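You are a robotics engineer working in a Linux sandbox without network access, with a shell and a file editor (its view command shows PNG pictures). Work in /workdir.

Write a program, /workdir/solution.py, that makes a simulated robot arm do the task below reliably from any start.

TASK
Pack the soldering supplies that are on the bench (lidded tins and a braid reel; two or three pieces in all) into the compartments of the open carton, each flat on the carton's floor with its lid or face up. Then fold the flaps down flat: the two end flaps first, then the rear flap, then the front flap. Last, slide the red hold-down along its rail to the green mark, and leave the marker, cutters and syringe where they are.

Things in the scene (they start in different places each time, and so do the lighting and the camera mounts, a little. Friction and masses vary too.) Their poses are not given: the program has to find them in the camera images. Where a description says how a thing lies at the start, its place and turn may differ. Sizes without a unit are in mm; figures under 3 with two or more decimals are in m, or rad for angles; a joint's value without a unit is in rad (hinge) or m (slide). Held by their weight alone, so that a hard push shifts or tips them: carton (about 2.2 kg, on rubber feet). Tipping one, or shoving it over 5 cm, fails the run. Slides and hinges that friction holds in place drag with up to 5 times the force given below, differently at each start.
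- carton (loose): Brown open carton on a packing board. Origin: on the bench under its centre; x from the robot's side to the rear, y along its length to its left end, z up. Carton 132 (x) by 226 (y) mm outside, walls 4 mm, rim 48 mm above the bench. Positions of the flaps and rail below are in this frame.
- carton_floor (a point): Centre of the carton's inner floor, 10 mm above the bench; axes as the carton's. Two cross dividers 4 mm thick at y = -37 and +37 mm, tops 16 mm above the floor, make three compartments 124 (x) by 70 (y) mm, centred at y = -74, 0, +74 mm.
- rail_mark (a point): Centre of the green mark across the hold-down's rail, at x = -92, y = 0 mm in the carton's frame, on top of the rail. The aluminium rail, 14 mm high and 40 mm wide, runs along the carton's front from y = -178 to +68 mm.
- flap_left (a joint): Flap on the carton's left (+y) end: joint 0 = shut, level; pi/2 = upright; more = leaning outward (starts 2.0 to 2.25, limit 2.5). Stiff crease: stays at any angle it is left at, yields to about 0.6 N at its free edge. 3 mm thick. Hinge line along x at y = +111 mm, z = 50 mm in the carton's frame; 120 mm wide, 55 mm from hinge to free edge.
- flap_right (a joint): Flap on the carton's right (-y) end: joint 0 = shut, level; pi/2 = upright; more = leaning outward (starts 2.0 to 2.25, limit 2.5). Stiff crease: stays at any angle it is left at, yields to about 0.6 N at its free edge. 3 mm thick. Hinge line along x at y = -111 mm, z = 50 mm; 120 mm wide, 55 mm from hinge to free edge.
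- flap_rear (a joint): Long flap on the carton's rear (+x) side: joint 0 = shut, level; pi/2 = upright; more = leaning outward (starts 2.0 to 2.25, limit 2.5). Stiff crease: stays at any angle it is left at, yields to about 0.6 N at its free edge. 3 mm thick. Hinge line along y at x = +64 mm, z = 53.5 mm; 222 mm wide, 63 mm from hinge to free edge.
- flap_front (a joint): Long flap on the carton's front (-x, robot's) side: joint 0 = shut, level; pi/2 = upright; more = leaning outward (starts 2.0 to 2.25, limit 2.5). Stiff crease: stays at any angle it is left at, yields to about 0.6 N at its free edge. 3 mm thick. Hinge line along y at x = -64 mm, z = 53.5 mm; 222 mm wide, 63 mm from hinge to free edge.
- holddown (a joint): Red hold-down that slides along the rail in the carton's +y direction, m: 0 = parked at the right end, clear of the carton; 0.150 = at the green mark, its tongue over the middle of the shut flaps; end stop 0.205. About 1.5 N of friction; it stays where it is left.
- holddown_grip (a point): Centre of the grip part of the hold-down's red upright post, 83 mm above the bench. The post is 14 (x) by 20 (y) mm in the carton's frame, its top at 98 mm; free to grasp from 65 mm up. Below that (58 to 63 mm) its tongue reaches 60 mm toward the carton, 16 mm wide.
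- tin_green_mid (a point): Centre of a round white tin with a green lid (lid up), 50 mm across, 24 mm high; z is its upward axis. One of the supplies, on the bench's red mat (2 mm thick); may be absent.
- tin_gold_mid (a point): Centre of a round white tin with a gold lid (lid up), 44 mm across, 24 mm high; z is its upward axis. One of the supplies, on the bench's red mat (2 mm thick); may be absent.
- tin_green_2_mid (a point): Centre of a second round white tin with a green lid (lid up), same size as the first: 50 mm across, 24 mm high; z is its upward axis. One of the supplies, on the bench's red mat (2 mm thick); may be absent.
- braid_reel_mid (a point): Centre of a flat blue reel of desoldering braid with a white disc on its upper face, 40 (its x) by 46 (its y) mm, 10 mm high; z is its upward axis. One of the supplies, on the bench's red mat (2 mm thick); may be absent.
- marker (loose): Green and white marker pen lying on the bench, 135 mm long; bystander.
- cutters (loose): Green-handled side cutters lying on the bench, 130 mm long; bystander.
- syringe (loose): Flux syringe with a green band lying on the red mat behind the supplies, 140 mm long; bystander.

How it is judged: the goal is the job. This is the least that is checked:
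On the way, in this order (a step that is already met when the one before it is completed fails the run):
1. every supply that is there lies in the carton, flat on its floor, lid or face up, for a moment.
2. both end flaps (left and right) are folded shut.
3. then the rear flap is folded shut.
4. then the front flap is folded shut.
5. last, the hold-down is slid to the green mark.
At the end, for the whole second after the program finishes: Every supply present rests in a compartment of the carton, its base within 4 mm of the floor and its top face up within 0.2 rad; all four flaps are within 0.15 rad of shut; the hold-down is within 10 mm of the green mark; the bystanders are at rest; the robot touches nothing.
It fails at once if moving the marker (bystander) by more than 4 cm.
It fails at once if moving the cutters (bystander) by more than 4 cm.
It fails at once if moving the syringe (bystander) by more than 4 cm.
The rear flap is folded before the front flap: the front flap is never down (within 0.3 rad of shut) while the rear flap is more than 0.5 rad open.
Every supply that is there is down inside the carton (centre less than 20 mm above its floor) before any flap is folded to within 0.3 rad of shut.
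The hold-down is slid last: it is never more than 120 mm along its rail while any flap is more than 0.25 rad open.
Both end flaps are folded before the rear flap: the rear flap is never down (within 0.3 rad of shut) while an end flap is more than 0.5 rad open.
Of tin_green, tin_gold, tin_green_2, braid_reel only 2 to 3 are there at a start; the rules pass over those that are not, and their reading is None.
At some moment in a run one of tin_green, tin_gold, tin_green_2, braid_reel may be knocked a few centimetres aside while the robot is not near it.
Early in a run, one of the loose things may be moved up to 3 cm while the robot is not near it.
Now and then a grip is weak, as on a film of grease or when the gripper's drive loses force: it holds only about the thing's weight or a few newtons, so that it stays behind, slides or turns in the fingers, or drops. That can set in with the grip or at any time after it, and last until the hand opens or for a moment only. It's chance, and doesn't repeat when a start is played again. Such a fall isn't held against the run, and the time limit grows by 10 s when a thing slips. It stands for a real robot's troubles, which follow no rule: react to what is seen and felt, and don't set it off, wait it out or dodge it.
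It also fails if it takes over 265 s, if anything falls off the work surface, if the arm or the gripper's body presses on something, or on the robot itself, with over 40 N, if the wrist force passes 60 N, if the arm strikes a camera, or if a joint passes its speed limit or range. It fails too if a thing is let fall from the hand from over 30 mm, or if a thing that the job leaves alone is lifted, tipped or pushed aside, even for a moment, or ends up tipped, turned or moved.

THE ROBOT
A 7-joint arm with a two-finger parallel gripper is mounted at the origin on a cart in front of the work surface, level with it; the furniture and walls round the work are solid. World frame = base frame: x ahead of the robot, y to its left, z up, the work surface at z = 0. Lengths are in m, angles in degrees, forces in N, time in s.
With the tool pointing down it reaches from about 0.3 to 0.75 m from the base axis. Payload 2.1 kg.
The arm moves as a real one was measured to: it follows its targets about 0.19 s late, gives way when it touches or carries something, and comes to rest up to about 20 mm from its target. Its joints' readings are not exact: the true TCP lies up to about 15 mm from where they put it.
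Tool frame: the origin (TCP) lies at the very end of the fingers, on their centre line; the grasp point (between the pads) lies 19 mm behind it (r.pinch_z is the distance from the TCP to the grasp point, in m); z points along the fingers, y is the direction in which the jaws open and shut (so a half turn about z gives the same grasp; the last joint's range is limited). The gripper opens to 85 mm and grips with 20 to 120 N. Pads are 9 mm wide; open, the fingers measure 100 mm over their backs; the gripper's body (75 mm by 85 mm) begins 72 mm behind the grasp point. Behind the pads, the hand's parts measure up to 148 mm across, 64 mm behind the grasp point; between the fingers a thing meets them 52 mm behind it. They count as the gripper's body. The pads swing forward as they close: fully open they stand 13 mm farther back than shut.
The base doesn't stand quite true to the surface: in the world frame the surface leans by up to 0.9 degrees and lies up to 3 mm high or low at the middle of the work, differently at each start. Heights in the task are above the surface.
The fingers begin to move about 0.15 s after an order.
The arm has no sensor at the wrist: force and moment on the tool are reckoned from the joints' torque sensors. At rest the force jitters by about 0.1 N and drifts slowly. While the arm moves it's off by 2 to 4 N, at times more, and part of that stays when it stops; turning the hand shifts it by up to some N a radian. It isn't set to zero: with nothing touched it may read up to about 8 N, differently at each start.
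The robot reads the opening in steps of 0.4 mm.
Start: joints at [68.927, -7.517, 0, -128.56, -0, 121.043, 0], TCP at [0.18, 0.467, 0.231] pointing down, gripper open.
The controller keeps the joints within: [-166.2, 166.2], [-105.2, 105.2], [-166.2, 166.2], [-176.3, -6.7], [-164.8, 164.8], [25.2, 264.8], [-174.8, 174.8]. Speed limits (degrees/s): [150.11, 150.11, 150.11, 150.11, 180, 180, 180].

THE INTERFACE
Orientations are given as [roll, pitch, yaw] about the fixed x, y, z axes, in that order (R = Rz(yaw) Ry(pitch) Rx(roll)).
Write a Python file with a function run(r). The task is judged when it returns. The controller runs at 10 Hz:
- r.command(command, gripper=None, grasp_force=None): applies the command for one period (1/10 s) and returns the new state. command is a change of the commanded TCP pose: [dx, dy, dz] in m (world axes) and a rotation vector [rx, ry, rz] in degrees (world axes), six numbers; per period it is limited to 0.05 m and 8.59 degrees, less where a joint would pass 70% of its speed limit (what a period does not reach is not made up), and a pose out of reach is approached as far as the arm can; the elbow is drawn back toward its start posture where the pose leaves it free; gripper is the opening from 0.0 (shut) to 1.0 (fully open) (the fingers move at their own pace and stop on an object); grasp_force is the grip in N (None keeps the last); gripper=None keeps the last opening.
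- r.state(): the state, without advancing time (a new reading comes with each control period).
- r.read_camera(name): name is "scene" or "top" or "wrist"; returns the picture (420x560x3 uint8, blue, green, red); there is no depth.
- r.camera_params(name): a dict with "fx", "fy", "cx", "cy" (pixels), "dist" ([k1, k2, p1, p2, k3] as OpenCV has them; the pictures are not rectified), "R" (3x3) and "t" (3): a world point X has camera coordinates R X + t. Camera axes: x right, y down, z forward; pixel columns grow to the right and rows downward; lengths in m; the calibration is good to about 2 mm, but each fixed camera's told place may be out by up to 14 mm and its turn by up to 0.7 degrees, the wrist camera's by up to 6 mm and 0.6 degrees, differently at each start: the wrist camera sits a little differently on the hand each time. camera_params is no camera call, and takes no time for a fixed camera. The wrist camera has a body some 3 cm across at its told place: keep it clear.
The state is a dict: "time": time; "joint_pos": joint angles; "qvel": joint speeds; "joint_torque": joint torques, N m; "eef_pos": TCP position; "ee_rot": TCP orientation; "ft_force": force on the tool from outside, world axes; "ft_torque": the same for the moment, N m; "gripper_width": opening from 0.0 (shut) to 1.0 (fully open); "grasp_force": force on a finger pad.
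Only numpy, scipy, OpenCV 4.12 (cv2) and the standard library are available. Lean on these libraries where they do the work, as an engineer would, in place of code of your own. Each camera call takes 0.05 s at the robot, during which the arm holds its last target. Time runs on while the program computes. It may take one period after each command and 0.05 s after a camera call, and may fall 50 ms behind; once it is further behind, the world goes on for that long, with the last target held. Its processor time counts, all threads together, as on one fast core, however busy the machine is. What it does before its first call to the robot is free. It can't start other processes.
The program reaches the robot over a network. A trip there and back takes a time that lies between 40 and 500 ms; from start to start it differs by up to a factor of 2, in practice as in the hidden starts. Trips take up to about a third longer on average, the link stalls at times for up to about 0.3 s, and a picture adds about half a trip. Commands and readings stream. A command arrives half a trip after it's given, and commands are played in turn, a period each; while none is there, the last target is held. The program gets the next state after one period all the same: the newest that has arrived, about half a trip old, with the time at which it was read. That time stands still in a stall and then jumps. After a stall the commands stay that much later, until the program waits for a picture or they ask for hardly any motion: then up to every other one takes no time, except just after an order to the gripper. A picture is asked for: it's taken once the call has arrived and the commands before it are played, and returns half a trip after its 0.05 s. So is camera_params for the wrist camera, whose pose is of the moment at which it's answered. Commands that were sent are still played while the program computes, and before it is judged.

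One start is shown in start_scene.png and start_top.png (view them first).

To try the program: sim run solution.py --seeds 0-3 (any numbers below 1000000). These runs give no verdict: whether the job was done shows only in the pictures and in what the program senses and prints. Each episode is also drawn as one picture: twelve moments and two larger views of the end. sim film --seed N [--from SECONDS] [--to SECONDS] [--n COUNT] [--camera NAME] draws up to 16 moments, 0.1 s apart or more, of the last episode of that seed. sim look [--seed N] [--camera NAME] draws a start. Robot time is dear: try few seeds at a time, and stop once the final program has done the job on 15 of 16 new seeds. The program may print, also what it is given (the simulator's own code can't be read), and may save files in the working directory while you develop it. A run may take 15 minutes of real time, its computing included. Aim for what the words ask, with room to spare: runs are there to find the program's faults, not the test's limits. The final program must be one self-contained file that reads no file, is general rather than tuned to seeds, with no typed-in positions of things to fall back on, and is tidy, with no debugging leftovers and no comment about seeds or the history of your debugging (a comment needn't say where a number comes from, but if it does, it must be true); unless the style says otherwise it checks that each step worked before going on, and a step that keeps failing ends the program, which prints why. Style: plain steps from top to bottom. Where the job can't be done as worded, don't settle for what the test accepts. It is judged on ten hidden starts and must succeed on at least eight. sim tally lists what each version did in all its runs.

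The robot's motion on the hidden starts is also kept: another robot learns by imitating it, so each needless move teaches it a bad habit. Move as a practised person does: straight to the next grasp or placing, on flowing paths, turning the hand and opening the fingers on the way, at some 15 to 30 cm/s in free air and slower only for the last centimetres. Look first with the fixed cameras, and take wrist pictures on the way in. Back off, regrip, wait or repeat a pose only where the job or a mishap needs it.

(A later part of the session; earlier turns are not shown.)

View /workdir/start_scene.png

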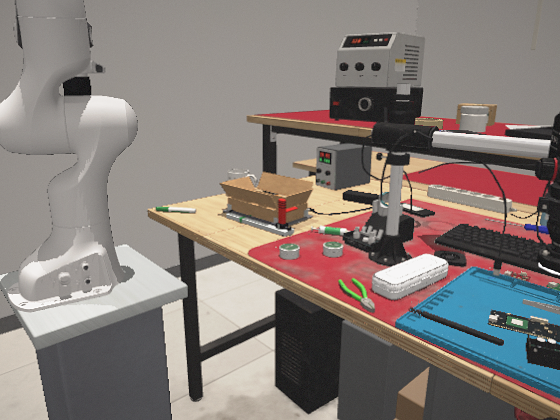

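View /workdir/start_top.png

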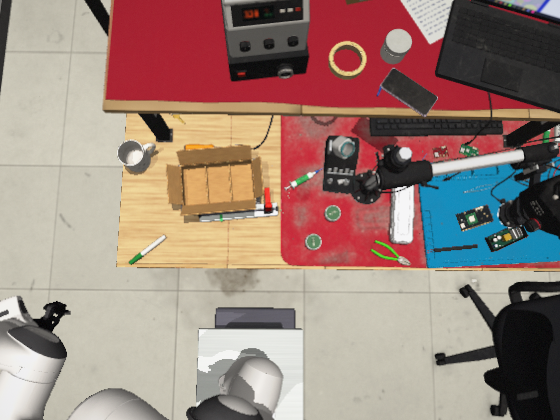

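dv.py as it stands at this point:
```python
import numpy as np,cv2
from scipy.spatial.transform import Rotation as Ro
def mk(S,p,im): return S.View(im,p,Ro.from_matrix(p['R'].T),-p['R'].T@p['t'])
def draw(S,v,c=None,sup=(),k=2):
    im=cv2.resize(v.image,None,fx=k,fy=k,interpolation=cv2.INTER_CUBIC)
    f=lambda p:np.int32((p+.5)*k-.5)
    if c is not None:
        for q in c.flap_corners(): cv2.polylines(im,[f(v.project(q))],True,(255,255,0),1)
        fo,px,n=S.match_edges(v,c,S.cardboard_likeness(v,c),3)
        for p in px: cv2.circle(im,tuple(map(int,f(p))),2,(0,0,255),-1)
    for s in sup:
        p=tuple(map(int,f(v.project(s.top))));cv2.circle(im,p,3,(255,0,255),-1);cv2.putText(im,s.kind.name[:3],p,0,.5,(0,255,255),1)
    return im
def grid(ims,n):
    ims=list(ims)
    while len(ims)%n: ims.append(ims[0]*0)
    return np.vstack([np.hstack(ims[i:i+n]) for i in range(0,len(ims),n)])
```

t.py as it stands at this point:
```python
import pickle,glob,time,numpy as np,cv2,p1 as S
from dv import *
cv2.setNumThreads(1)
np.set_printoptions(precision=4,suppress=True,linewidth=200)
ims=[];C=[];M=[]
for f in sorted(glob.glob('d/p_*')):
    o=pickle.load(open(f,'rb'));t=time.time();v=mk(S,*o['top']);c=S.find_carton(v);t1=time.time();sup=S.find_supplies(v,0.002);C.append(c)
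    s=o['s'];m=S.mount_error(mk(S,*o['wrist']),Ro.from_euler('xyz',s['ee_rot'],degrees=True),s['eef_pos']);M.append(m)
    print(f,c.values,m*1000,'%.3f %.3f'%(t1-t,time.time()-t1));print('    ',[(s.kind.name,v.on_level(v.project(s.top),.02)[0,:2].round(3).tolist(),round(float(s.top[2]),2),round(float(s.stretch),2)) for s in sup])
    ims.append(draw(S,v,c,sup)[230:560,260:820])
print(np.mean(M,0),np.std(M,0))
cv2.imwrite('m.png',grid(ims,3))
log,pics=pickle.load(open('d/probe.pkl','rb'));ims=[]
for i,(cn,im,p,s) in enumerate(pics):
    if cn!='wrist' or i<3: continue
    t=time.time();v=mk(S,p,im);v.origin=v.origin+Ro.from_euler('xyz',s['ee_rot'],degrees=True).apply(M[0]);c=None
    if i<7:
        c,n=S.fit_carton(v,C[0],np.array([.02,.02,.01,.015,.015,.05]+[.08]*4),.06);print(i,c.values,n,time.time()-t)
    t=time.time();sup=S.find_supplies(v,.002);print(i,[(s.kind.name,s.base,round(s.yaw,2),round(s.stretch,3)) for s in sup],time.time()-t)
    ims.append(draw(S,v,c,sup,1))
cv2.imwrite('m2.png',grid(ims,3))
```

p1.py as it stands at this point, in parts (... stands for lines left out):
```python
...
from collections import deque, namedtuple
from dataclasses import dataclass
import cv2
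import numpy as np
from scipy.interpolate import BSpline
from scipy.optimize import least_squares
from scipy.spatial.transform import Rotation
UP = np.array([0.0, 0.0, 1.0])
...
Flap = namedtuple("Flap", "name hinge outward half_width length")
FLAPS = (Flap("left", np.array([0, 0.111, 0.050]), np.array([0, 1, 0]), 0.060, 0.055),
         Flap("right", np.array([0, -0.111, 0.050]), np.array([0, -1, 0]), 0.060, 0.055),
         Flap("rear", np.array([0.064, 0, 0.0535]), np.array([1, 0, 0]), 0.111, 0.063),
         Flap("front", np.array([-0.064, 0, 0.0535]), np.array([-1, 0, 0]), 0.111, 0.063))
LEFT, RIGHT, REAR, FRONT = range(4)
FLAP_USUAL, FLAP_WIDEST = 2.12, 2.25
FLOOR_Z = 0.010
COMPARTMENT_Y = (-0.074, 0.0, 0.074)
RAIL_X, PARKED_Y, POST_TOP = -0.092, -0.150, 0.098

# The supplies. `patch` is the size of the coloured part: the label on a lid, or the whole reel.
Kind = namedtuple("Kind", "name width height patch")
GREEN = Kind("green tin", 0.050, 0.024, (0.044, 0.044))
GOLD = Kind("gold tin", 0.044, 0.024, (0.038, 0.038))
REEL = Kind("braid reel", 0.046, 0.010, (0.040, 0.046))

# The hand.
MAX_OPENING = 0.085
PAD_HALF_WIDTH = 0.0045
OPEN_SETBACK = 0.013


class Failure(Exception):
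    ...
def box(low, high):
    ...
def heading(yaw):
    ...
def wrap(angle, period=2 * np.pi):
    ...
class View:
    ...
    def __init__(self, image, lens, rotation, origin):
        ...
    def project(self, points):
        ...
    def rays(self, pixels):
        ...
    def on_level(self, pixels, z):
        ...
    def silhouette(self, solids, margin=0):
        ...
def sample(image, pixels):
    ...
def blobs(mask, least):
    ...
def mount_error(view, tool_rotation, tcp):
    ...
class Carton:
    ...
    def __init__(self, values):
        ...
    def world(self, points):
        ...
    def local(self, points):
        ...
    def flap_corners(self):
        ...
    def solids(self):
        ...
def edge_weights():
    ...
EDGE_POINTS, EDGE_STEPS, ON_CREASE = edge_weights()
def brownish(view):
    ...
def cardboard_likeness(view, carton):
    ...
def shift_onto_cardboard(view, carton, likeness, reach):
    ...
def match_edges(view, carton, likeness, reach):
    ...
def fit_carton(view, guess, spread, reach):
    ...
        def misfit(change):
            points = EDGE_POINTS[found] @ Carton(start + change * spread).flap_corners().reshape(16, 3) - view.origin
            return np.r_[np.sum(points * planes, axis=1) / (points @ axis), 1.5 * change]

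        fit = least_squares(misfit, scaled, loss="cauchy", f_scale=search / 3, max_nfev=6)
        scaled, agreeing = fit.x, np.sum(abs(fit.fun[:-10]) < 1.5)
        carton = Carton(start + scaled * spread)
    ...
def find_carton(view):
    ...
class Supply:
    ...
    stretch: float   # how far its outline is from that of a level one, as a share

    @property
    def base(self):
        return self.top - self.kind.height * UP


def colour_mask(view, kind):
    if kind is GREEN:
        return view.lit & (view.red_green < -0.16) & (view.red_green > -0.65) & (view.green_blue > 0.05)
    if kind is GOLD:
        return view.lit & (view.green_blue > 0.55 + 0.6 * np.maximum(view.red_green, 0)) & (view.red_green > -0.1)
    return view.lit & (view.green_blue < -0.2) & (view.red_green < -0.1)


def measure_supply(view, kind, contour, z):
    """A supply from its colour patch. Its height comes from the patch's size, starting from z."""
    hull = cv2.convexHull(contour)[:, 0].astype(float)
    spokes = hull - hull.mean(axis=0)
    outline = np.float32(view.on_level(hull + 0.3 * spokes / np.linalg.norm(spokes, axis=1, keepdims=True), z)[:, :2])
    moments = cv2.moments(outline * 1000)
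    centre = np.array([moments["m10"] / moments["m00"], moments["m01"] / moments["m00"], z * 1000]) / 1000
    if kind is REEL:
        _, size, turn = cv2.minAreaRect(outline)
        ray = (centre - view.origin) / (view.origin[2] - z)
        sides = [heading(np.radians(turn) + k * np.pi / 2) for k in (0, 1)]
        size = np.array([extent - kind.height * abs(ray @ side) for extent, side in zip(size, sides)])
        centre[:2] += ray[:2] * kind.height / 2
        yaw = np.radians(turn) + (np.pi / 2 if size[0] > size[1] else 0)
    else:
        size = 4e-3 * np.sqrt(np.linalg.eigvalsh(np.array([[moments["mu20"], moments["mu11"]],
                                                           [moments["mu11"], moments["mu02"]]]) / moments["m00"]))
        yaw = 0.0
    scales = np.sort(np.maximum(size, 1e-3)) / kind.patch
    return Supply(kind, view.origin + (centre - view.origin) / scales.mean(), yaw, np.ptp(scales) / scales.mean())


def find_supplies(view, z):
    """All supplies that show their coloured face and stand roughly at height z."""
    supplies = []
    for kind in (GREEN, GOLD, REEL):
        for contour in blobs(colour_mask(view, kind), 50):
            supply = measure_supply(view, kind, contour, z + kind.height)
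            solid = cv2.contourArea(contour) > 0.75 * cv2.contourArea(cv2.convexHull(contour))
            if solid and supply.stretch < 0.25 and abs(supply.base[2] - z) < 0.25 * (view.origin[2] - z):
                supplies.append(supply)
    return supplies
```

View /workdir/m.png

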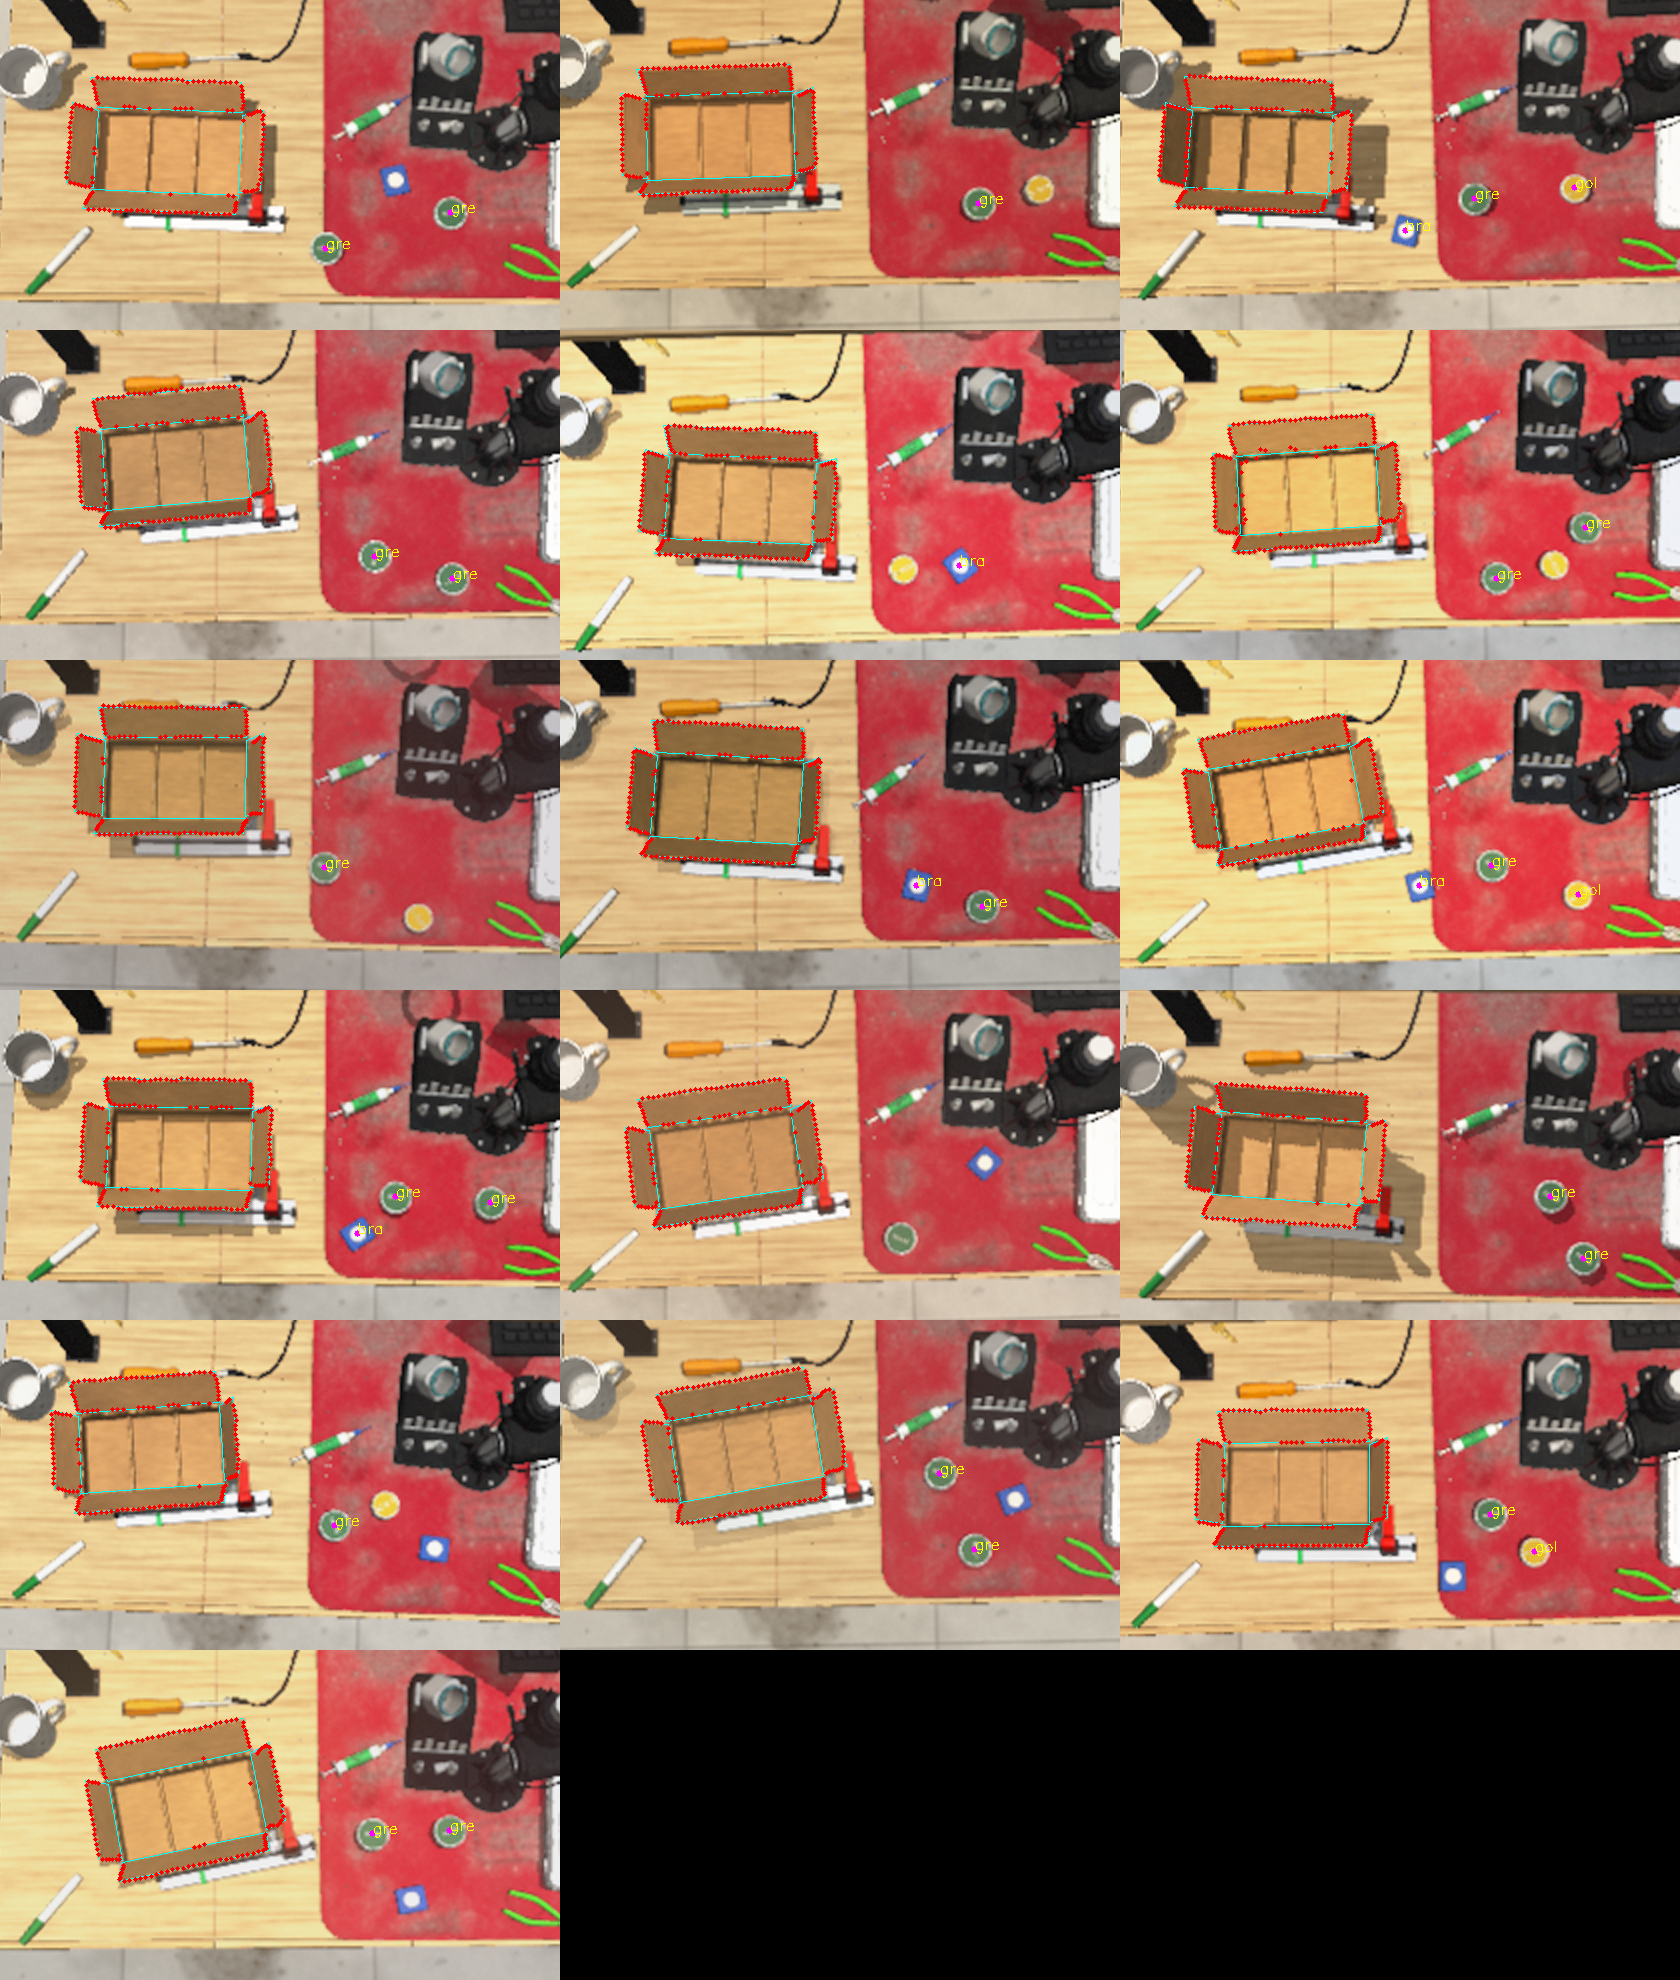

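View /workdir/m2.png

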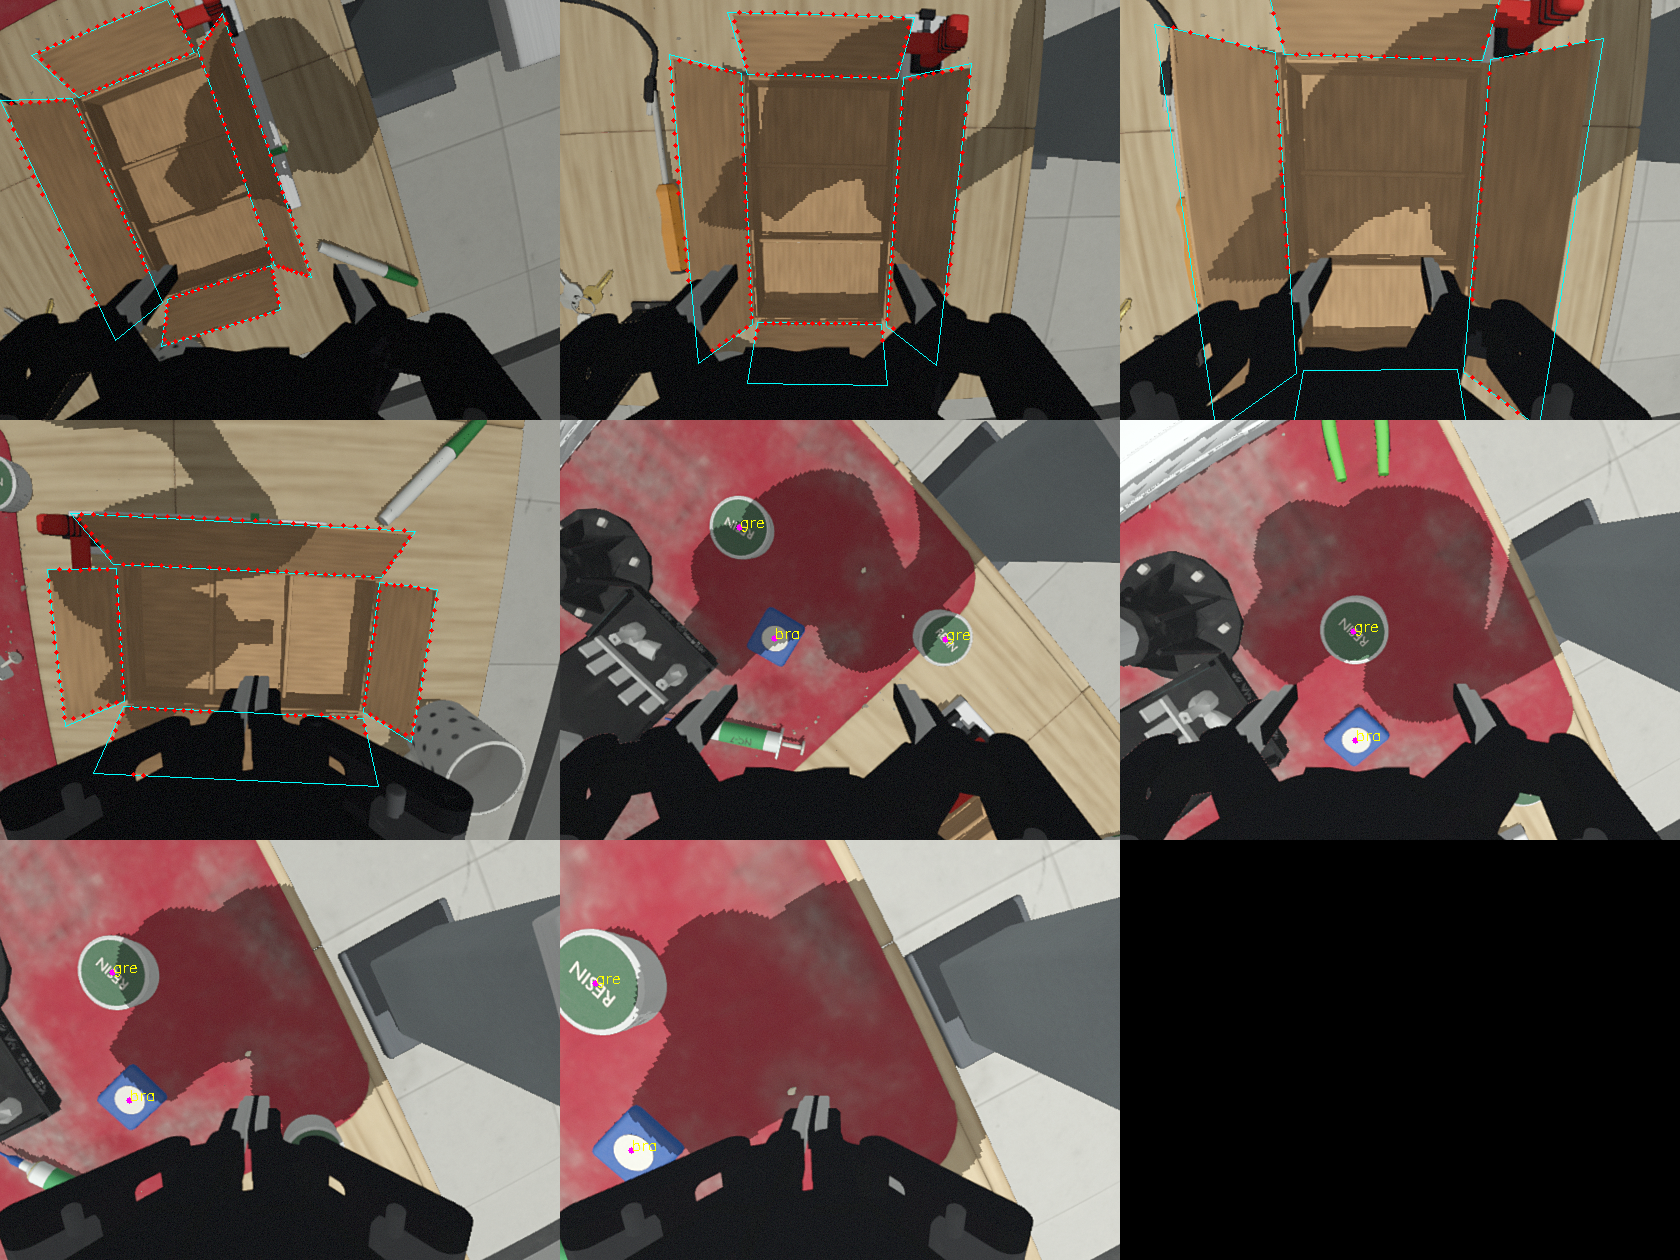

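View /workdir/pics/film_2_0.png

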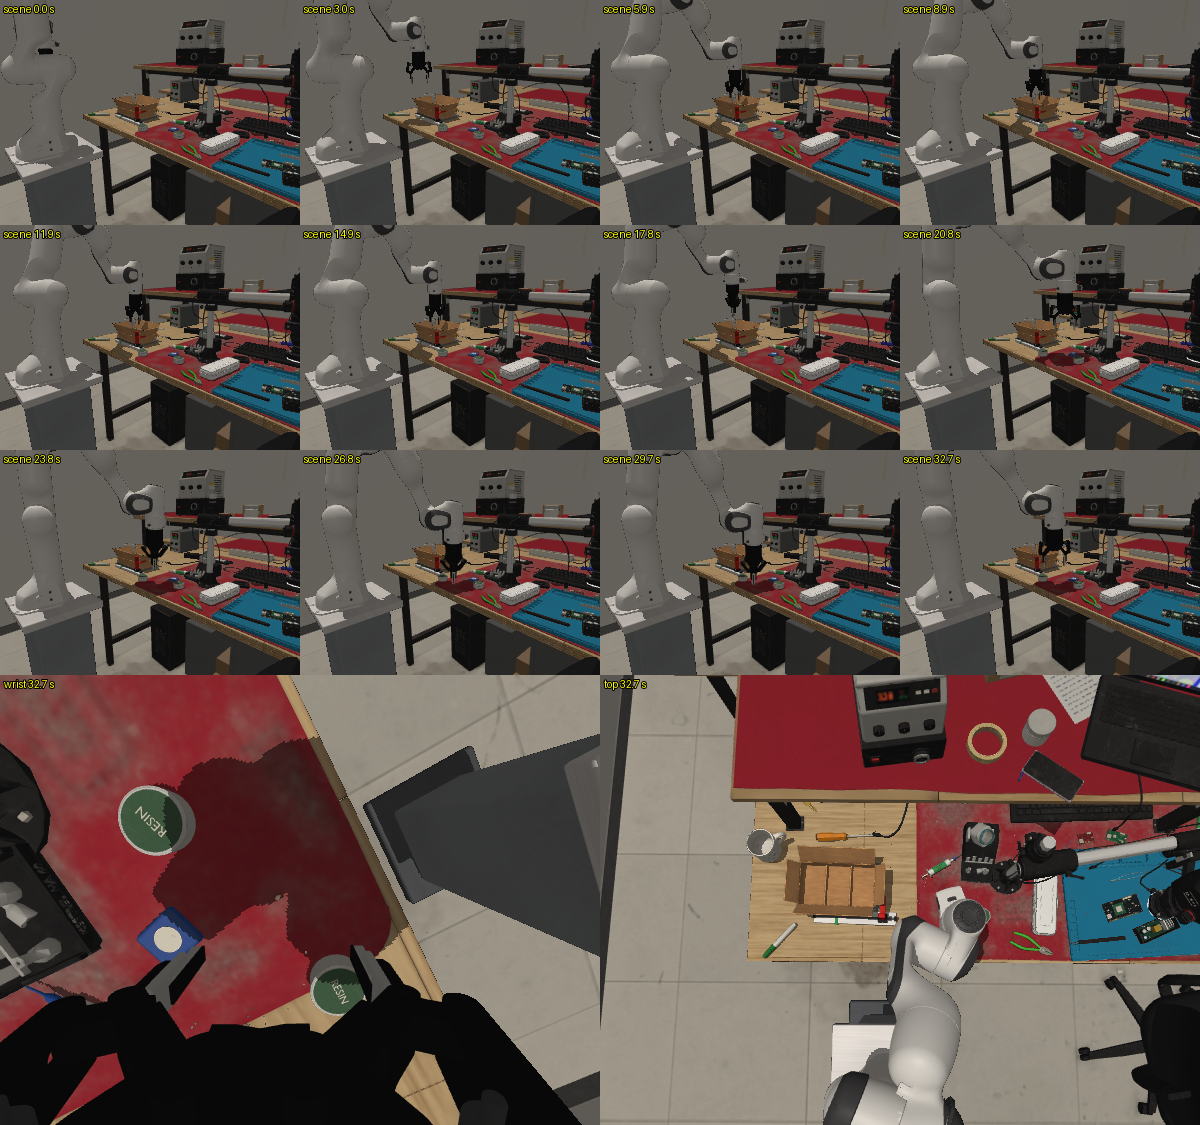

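```bash
cd /workdir; cat > t.py <<'E'
import pickle,glob,time,numpy as np,cv2,p1 as S
from dv import *
np.set_printoptions(precision=2,suppress=True,linewidth=200)
log,pics=pickle.load(open('d/probe.pkl','rb'))
z=lambda im,u,v,h=55:cv2.resize(im[max(v-h,0):max(v-h,0)+2*h,max(u-h,0):max(u-h,0)+2*h],(550,550),interpolation=0)
cv2.imwrite('m.png',cv2.convertScaleAbs(grid([z(pics[12][1],70,310),z(pics[10][1],235,315),z(pics[11][1],128,260),z(pics[5][1],70,60),z(pics[5][1],170,70),z(pics[5][1],370,60)],3),alpha=1.4))
for f in sorted(glob.glob('d/p_*')):
    o=pickle.load(open(f,'rb'));v=mk(S,*o['top'])
    reg=v.silhouette([S.box((.36,-.38,0),(.57,-.0,0))])>0
    bench = S.brownish(v) & (v.silhouette([S.box((0.33, -0.45, 0), (0.78, 0.45, 0))]) > 0)
    w=mk(S,*o['wrist'])
    out=[('wood',np.array([np.median(v.red_green[bench]),np.median(v.green_blue[bench])])),('floor',np.array([np.median(v.red_green[290:330,80:160]),np.median(v.green_blue[290:330,80:160]),np.median(w.red_green[200:260,220:300]),np.median(w.green_blue[200:260,220:300])]))]
    for n,m in(('gr',(v.red_green<-.08)&(v.green_blue>.03)),('go',(v.green_blue>.45)&(v.green_blue-v.red_green>.35)&(v.red_green>-.08)),('bl',(v.green_blue<-.15)&(v.red_green<0))):
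        for c in S.blobs(m&reg&v.lit,40):
            k=np.zeros(m.shape,'u1');cv2.drawContours(k,[c],0,1,-1);k=(k>0)&m
            out.append((n,int(cv2.contourArea(c)),np.array([np.median(v.red_green[k]),np.median(v.green_blue[k])])))
    print(f[4:6],*[' '.join(map(str,a))+' |' for a in out])
v=mk(S,pics[11][2],pics[11][1])
for u,vv in((100,115),(140,125),(110,260),(150,262),(130,260),(83,125),(300,100)):print(v.image[vv,u],v.red_green[vv,u],v.green_blue[vv,u])
E
python3 t.py
```

View /workdir/m.png

```text
00 wood [0.16 0.33] | floor [ 0.04  0.08 -0.01  0.05] | gr 129 [-0.25  0.26] | gr 123 [-0.26  0.26] | bl 125 [-0.21 -0.49] |
01 wood [0.2  0.39] | floor [0.07 0.13 0.03 0.09] | gr 120 [-0.24  0.32] | go 77 [0.2  0.91] |
02 wood [0.16 0.35] | floor [0.05 0.1  0.01 0.07] | gr 121 [-0.25  0.29] | go 79 [0.19 0.85] | bl 141 [-0.2  -0.39] |
03 wood [0.17 0.31] | floor [0.04 0.06 0.   0.07] | gr 125 [-0.25  0.25] | gr 123 [-0.25  0.25] |
04 wood [0.1  0.34] | floor [-0.    0.02 -0.02  0.01] | go 83 [0.1  0.82] | bl 126 [-0.23 -0.5 ] |
05 wood [0.12 0.37] | floor [-0.   -0.   -0.04 -0.  ] | gr 121 [-0.26  0.3 ] | gr 123 [-0.25  0.29] | go 80 [0.1 0.8] |
06 wood [0.17 0.31] | floor [ 0.02  0.03 -0.02  0.04] | gr 110 [-0.17  0.24] | go 75 [0.18 0.77] |
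07 wood [0.18 0.34] | floor [ 0.02  0.03 -0.01  0.03] | gr 129 [-0.27  0.27] | bl 131 [-0.22 -0.51] |
08 wood [0.12 0.4 ] | floor [-0.02 -0.   -0.04 -0.01] | gr 123 [-0.24  0.32] | go 83 [0.14 0.93] | bl 136 [-0.2  -0.39] |
09 wood [0.16 0.35] | floor [ 0.02  0.04 -0.02  0.02] | gr 123 [-0.27  0.28] | gr 121 [-0.27  0.27] | bl 123 [-0.21 -0.5 ] |
10 wood [0.19 0.34] | floor [0.06 0.09 0.02 0.09] | gr 111 [-0.17  0.28] | bl 113 [-0.13 -0.45] |
11 wood [0.18 0.33] | floor [0.05 0.07 0.02 0.06] | gr 127 [-0.25  0.25] | gr 122 [-0.24  0.25] |
12 wood [0.14 0.33] | floor [ 0.02  0.04 -0.02  0.02] | gr 122 [-0.26  0.25] | go 72 [0.12 0.78] | bl 119 [-0.22 -0.51] |
13 wood [0.17 0.32] | floor [ 0.02  0.07 -0.    0.05] | gr 121 [-0.2   0.26] | gr 117 [-0.2   0.26] | bl 122 [-0.13 -0.48] |
14 wood [0.18 0.35] | floor [0.06 0.09 0.02 0.07] | gr 122 [-0.24  0.28] | go 82 [0.19 0.85] | bl 133 [-0.18 -0.48] |
15 wood [0.11 0.34] | floor [ 0.01  0.04 -0.02  0.02] | gr 116 [-0.18  0.28] | gr 120 [-0.2   0.28] | bl 119 [-0.1  -0.46] |
[111 135 101] -0.28842354 0.20711136
[59 75 53] -0.31829357 0.22810555
[189 126  95] -0.28030586 -0.38978815
[192 130  98] -0.27886915 -0.3858366
[226 235 235] -0.0012178421 0.038816452
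[109 135 101] -0.2554226 0.20225143
[ 48  43 102] 0.7893717 -0.08649206
```

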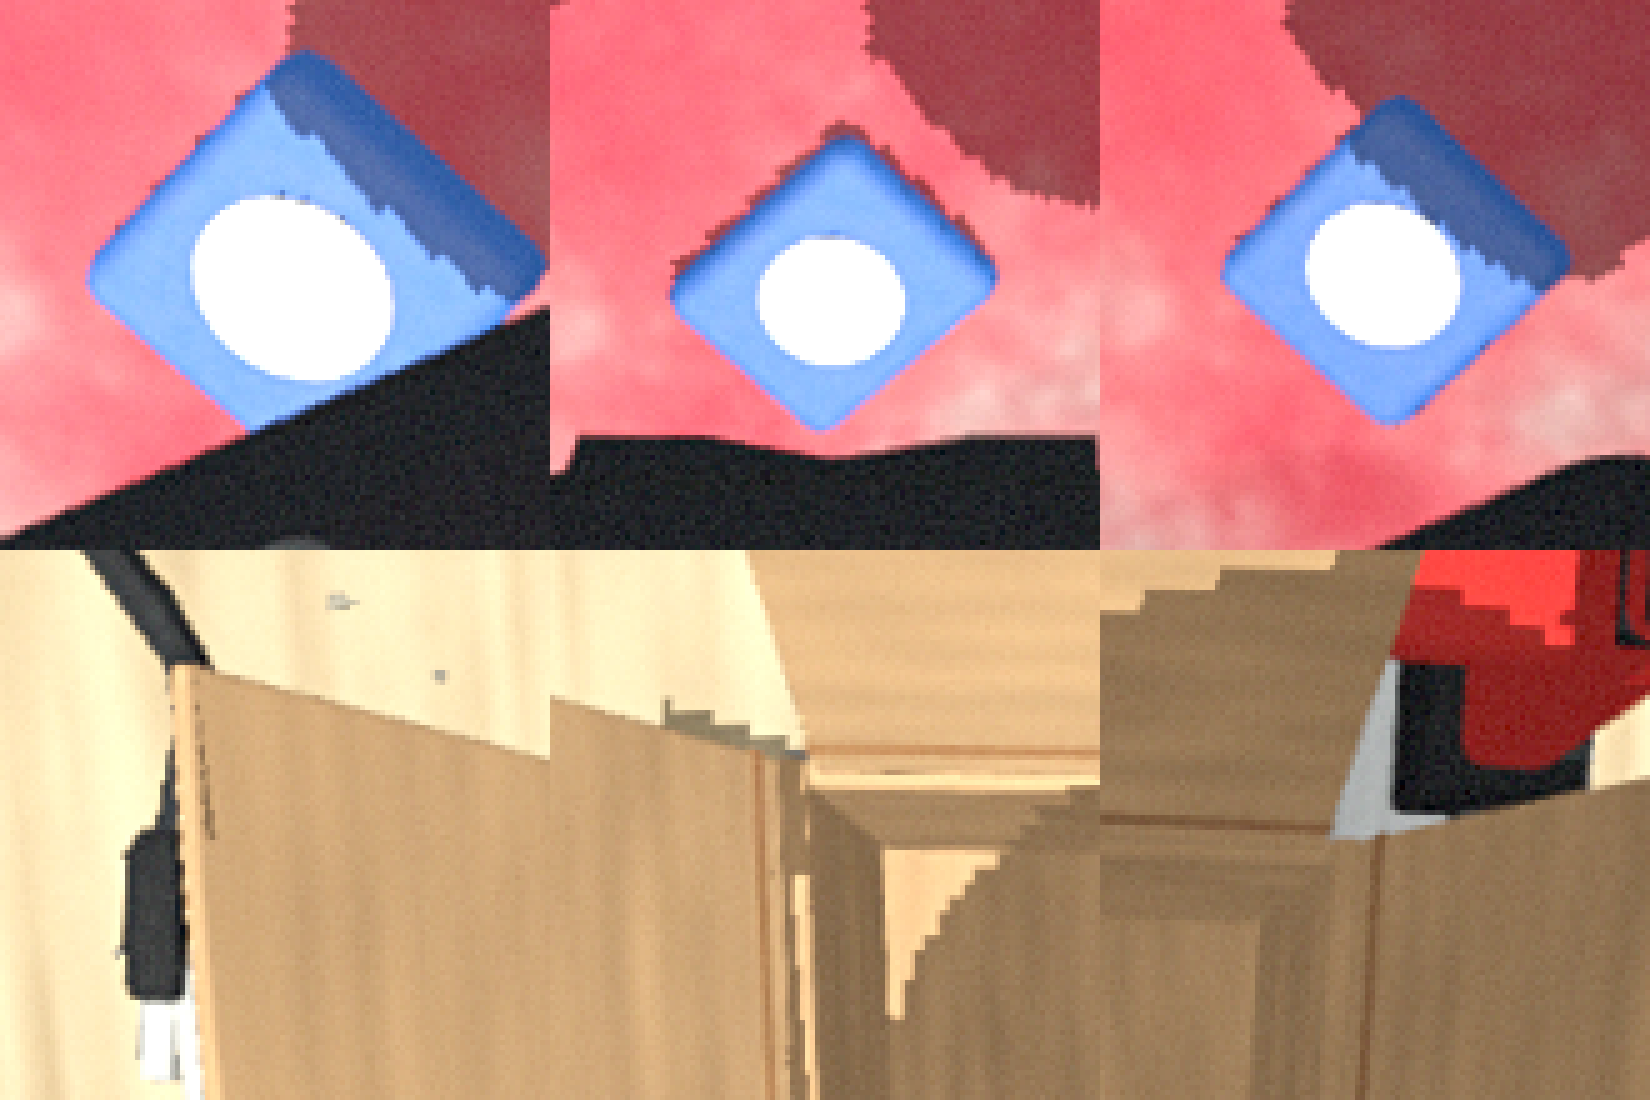

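```bash
cd /workdir; python3 - <<'E'
s=open('p1.py').read()
s=s.replace('''# The supplies. `patch` is the size of the coloured part: the label on a lid, or the whole reel.
Kind = namedtuple("Kind", "name width height patch")
GREEN = Kind("green tin", 0.050, 0.024, (0.044, 0.044))
GOLD = Kind("gold tin", 0.044, 0.024, (0.038, 0.038))
REEL = Kind("braid reel", 0.046, 0.010, (0.040, 0.046))
''','''# The supplies. `disc` is the diameter of the label on a lid, or of the white disc on the reel.
Kind = namedtuple("Kind", "name width height disc")
GREEN = Kind("green tin", 0.050, 0.024, 0.044)
GOLD = Kind("gold tin", 0.044, 0.024, 0.038)
REEL = Kind("braid reel", 0.046, 0.010, 0.024)
''')
s=s[:s.index('def colour_mask')]+'''def colour_mask(view, kind):
    if kind is GREEN:
        return view.lit & (view.red_green < -0.08) & (view.green_blue > 0.08)
    if kind is GOLD:
        return view.lit & (view.green_blue > 0.5 + np.maximum(view.red_green, 0)) & (view.red_green > -0.08)
    return view.lit & (view.green_blue < -0.18) & (view.red_green < 0.02)


def measure_supply(view, kind, contour, z):
    """A supply from its colour patch, or None. Its height comes from the size of its disc."""
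    hull = view.on_level(cv2.convexHull(contour), z)
    middle, sides, turn = cv2.minAreaRect(np.float32(hull[:, :2]))
    if not 0.65 < sides[0] / max(sides[1], 1e-6) < 1 / 0.65:
        return None
    yaw = np.radians(turn) + (np.pi / 2 if sides[0] > sides[1] else 0)
    radius = np.mean(sides) / 2
    if kind is REEL:
        radius *= kind.disc / 0.043

    # The disc's rim is the sharpest step to or from white along each spoke.
    angles = np.linspace(0, 2 * np.pi, 48, endpoint=False)
    shares = np.linspace(0.55, 1.45, 61) if kind is REEL else np.linspace(0.7, 1.3, 61)
    spokes = radius * np.c_[np.cos(angles), np.sin(angles), 0 * angles]
    ends = view.project(np.r_[middle, z] + spokes[:, None] * shares[[0, -1], None])
    pixels = ends[:, :1] + (ends[:, 1:] - ends[:, :1]) * np.linspace(0, 1, 61)[:, None]
    whiteness = cv2.GaussianBlur(view.image[..., 0 if kind is GOLD else 2].astype(np.float32), (0, 0), 0.7)
    profile = cv2.blur(sample(whiteness, pixels), (5, 1))
    rise = np.gradient(profile, axis=1) * (-1 if kind is REEL else 1)
    rim = np.float32(view.on_level(pixels[np.arange(48), rise.argmax(axis=1)], z)[:, :2] * 1000)
    good = np.ones(len(rim), bool)
    for keep in (85, 80, 75):
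        centre, axes, turn = cv2.fitEllipse(rim[good])
        unit = (rim - centre) @ Rotation.from_euler("z", turn, degrees=True).as_matrix()[:2, :2] * 2 / axes
        miss = abs(np.linalg.norm(unit, axis=1) - 1)
        if not np.isfinite(miss).all():
            return None
        good = miss <= np.percentile(miss, keep)
    if miss[good].mean() > 0.05:
        return None
    stretch = 1 - min(axes) / max(axes)
    scale = (np.mean(axes) if stretch < 0.04 else max(axes)) / 1000 / kind.disc
    return Supply(kind, view.origin + (np.r_[np.array(centre) / 1000, z] - view.origin) / scale, yaw, stretch)


def find_supplies(view, z):
    """All supplies that show their coloured face and stand roughly at height z."""
    supplies = []
    for kind in (GREEN, GOLD, REEL):
        for contour in blobs(colour_mask(view, kind), 40):
            supply = measure_supply(view, kind, contour, z + kind.height)
            if supply and abs(supply.base[2] - z) < 0.25 * (view.origin[2] - z):
                supplies.append(supply)
    return supplies
'''
s=s.replace('''            return np.r_[np.sum(points * planes, axis=1) / (points @ axis), 1.5 * change]

        fit = least_squares(misfit, scaled, loss="cauchy", f_scale=search / 3, max_nfev=6)
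        scaled, agreeing = fit.x, np.sum(abs(fit.fun[:-10]) < 1.5)
''','''            return np.sum(points * planes, axis=1) / (points @ axis)

        def robust_misfit(change):
            miss = misfit(change)
            return np.r_[miss / np.sqrt(1 + (3 * miss / search) ** 2), 1.5 * change]

        scaled = least_squares(robust_misfit, scaled, max_nfev=8).x
        agreeing = np.sum(abs(misfit(scaled)) < 1.5)
''')
open('p1.py','w').write(s)
E
cat > t.py <<'E'
import pickle,glob,time,numpy as np,cv2,p1 as S
from dv import *
from scipy.optimize import least_squares
cv2.setNumThreads(1)
np.set_printoptions(precision=4,suppress=True,linewidth=200)
C=[];M=[]
for f in sorted(glob.glob('d/p_*')):
    o=pickle.load(open(f,'rb'));v=mk(S,*o['top']);c=S.find_carton(v);t1=time.time();sup=S.find_supplies(v,0.002);C.append(c)
    s=o['s'];m=S.mount_error(mk(S,*o['wrist']),Ro.from_euler('xyz',s['ee_rot'],degrees=True),s['eef_pos']);M.append(m)
    print(f[4:6],'%.3f'%(time.time()-t1),[(s.kind.name[:3],v.on_level(v.project(s.top),.02)[0,:2].round(2).tolist(),round(float(s.top[2]),2),round(float(s.stretch),2)) for s in sup])
log,pics=pickle.load(open('d/probe.pkl','rb'));V={};G={}
for i,(cn,im,p,s) in enumerate(pics):
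    if cn!='wrist' or i<3: continue
    v=mk(S,p,im);v.origin=v.origin+Ro.from_euler('xyz',s['ee_rot'],degrees=True).apply(M[0]);c=None;V[i]=v
    if i<7:
        c,n=S.fit_carton(v,C[0],np.array([.02,.02,.01,.015,.015,.05]+[.08]*4),.06);print(i,c.values,n);G[i]=c
    sup=S.find_supplies(v,.002);print(i,[(s.kind.name,s.base,round(float(s.yaw),2),round(s.stretch,3)) for s in sup])
# geometry bundle
obs={i:S.match_edges(V[i],G[i],S.cardboard_likeness(V[i],G[i]),10) for i in G}
def pts(c,g):
    out=[];cre=[]
    for f,a in zip(S.FLAPS,c.angles):
        al=np.array([-f.outward[1],f.outward[0],0]);d=np.sin(a)*S.UP-np.cos(a)*f.outward;n=-np.cos(a)*S.UP-np.sin(a)*f.outward
        w=f.half_width+g[3];tip=f.hinge+(f.length+g[2])*d-.0015*n;h=f.hinge+g[0]*d+g[1]*n
        out+=[h-w*al,tip-w*al,tip+w*al,h+w*al]
    return S.EDGE_POINTS@c.world(out)
def res(x):
    r=[]
    for k,i in enumerate(G):
        c=S.Carton(np.r_[x[:10]]+np.r_[x[14+3*k:17+3*k],np.zeros(7)]);fo,px,n=obs[i]
        r.append(((V[i].project(pts(c,x[10:14])[fo])-px)*n).sum(1))
    return np.r_[np.concatenate(r),x[14:]/.001]
f=least_squares(res,np.r_[G[4].values,np.zeros(16)],loss='soft_l1',f_scale=.7,x_scale='jac');print(f.x[:10],f.x[10:14]*1000,f.x[14:]*1000,np.median(abs(f.fun)))
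E
OMP_NUM_THREADS=1 python3 t.py
```

```text
00 0.018 [('gre', [0.42, -0.09], -0.09, 0.02), ('gre', [0.48, -0.28], -0.07, 0.02), ('gre', [0.49, -0.69], 0.16, 0.02), ('gol', [0.44, -0.8], -0.31, 0.08), ('bra', [0.53, -0.2], 0.08, 0.05)]
01 0.013 [('gre', [0.44, -0.24], -0.06, 0.06), ('gre', [0.48, -0.67], 0.19, 0.03), ('gol', [0.43, -0.78], -0.2, 0.15), ('gol', [0.46, -0.33], -0.18, 0.01)]
02 0.011 [('gre', [0.48, -0.15], -0.09, 0.02), ('gre', [0.5, -0.69], 0.15, 0.04), ('gol', [0.45, -0.79], -0.24, 0.11), ('gol', [0.49, -0.3], -0.13, 0.04), ('bra', [0.44, -0.04], 0.09, 0.06)]
03 0.012 [('gre', [0.39, -0.31], -0.09, 0.04), ('gre', [0.43, -0.19], -0.07, 0.03), ('gre', [0.49, -0.71], 0.13, 0.01), ('gol', [0.44, -0.81], -0.25, 0.15)]
04 0.013 [('gre', [0.48, -0.68], 0.18, 0.01), ('gol', [0.43, -0.13], -0.11, 0.07), ('gol', [0.42, -0.79], -0.26, 0.12), ('bra', [0.43, -0.22], 0.06, 0.02)]
05 0.014 [('gre', [0.4, -0.18], -0.05, 0.05), ('gre', [0.48, -0.33], -0.05, 0.06), ('gre', [0.49, -0.68], 0.17, 0.03), ('gol', [0.42, -0.27], -0.22, 0.02), ('gol', [0.43, -0.79], -0.21, 0.09)]
06 0.010 [('gre', [0.46, -0.11], -0.05, 0.04), ('gre', [0.5, -0.7], 0.05, 0.01), ('gol', [0.38, -0.26], -0.14, 0.04)]
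07 0.012 [('gre', [0.4, -0.27], -0.06, 0.04), ('gre', [0.5, -0.69], 0.12, 0.02), ('bra', [0.43, -0.17], 0.03, 0.04)]
08 0.013 [('gre', [0.47, -0.19], -0.06, 0.03), ('gre', [0.49, -0.7], 0.2, 0.03), ('gol', [0.42, -0.32], -0.14, 0.05), ('gol', [0.43, -0.81], -0.17, 0.11), ('bra', [0.45, -0.08], 0.07, 0.05)]
09 0.014 [('gre', [0.47, -0.34], -0.11, 0.04), ('gre', [0.48, -0.19], -0.04, 0.05), ('gre', [0.5, -0.69], 0.19, 0.01), ('gol', [0.45, -0.8], -0.26, 0.03), ('bra', [0.42, -0.13], 0.07, 0.05)]
10 0.013 [('gre', [0.4, -0.14], -0.08, 0.02), ('gre', [0.49, -0.68], 0.16, 0.02), ('bra', [0.51, -0.28], 0.01, 0.02)]
11 0.014 [('gre', [0.38, -0.31], -0.1, 0.02), ('gre', [0.48, -0.69], 0.18, 0.03), ('gre', [0.48, -0.26], -0.09, 0.01), ('gol', [0.42, -0.8], -0.21, 0.05), ('bra', [1.21, -0.99], -0.11, 0.19)]
12 0.012 [('gre', [0.48, -0.12], -0.06, 0.05), ('gre', [0.49, -0.68], 0.15, 0.03), ('gol', [0.43, -0.79], -0.28, 0.04), ('gol', [0.51, -0.2], -0.16, 0.08), ('bra', [0.44, -0.27], 0.09, 0.05)]
13 0.012 [('gre', [0.43, -0.22], -0.05, 0.05), ('gre', [0.5, -0.68], 0.07, 0.01), ('gre', [0.55, -0.17], -0.1, 0.02), ('bra', [0.5, -0.29], 0.08, 0.07)]
14 0.012 [('gre', [0.5, -0.16], -0.1, 0.01), ('gre', [0.5, -0.68], 0.15, 0.02), ('gol', [0.44, -0.22], -0.16, 0.03), ('gol', [0.44, -0.79], -0.24, 0.03), ('bra', [0.41, -0.1], 0.06, 0.05)]
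15 0.014 [('gre', [0.49, -0.68], 0.09, 0.01), ('gre', [0.5, -0.16], -0.05, 0.05), ('gre', [0.51, -0.28], -0.07, 0.03), ('bra', [0.4, -0.22], 0.1, 0.11)]
3 [ 0.5656  0.1397  0.0156  0.0032 -0.0224 -0.0413  2.0358  2.0895  2.0071  2.1229] 171
3 []
4 [ 0.565   0.1392  0.0144 -0.0003 -0.0081 -0.0426  2.1547  2.1177  2.0492  2.0776] 142
4 []
5 [ 0.5639  0.1405  0.0143 -0.0054 -0.0051 -0.0396  2.147   2.2316  2.1537  2.2203] 70
5 []
6 [ 0.5631  0.1406  0.0102  0.0007 -0.0101 -0.0401  2.0608  2.1884  2.1063  2.1253] 145
6 []
9 [('green tin', array([ 0.4158, -0.0989,  0.0013]), 0.77, 0.005), ('green tin', array([ 0.4701, -0.2927,  0.0051]), 3.1, 0.006), ('braid reel', array([ 0.5224, -0.21  ,  0.0098]), 1.78, 0.004)]
10 [('green tin', array([ 0.469 , -0.2917,  0.0051]), 2.59, 0.005), ('braid reel', array([ 0.5197, -0.2124,  0.0115]), 1.79, 0.013)]
11 [('green tin', array([ 0.4703, -0.291 ,  0.0061]), 0.22, 0.009), ('braid reel', array([ 0.5198, -0.2091,  0.0124]), 1.79, 0.027)]
12 [('green tin', array([ 0.4672, -0.2874,  0.0078]), 2.44, 0.131), ('braid reel', array([ 0.5202, -0.2072,  0.0096]), 1.77, 0.019)]
[ 0.5651  0.14    0.0071  0.0003 -0.0181 -0.0414  2.0605  2.1387  2.077   2.0918] [ 5.2659  2.2102  1.7152 -0.4054] [ 0.8658  0.1084  1.3009  0.4775 -0.3254 -0.2203 -0.4378  0.826  -0.2803 -0.9698 -0.3981 -0.1494] 0.17669730949280782
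```

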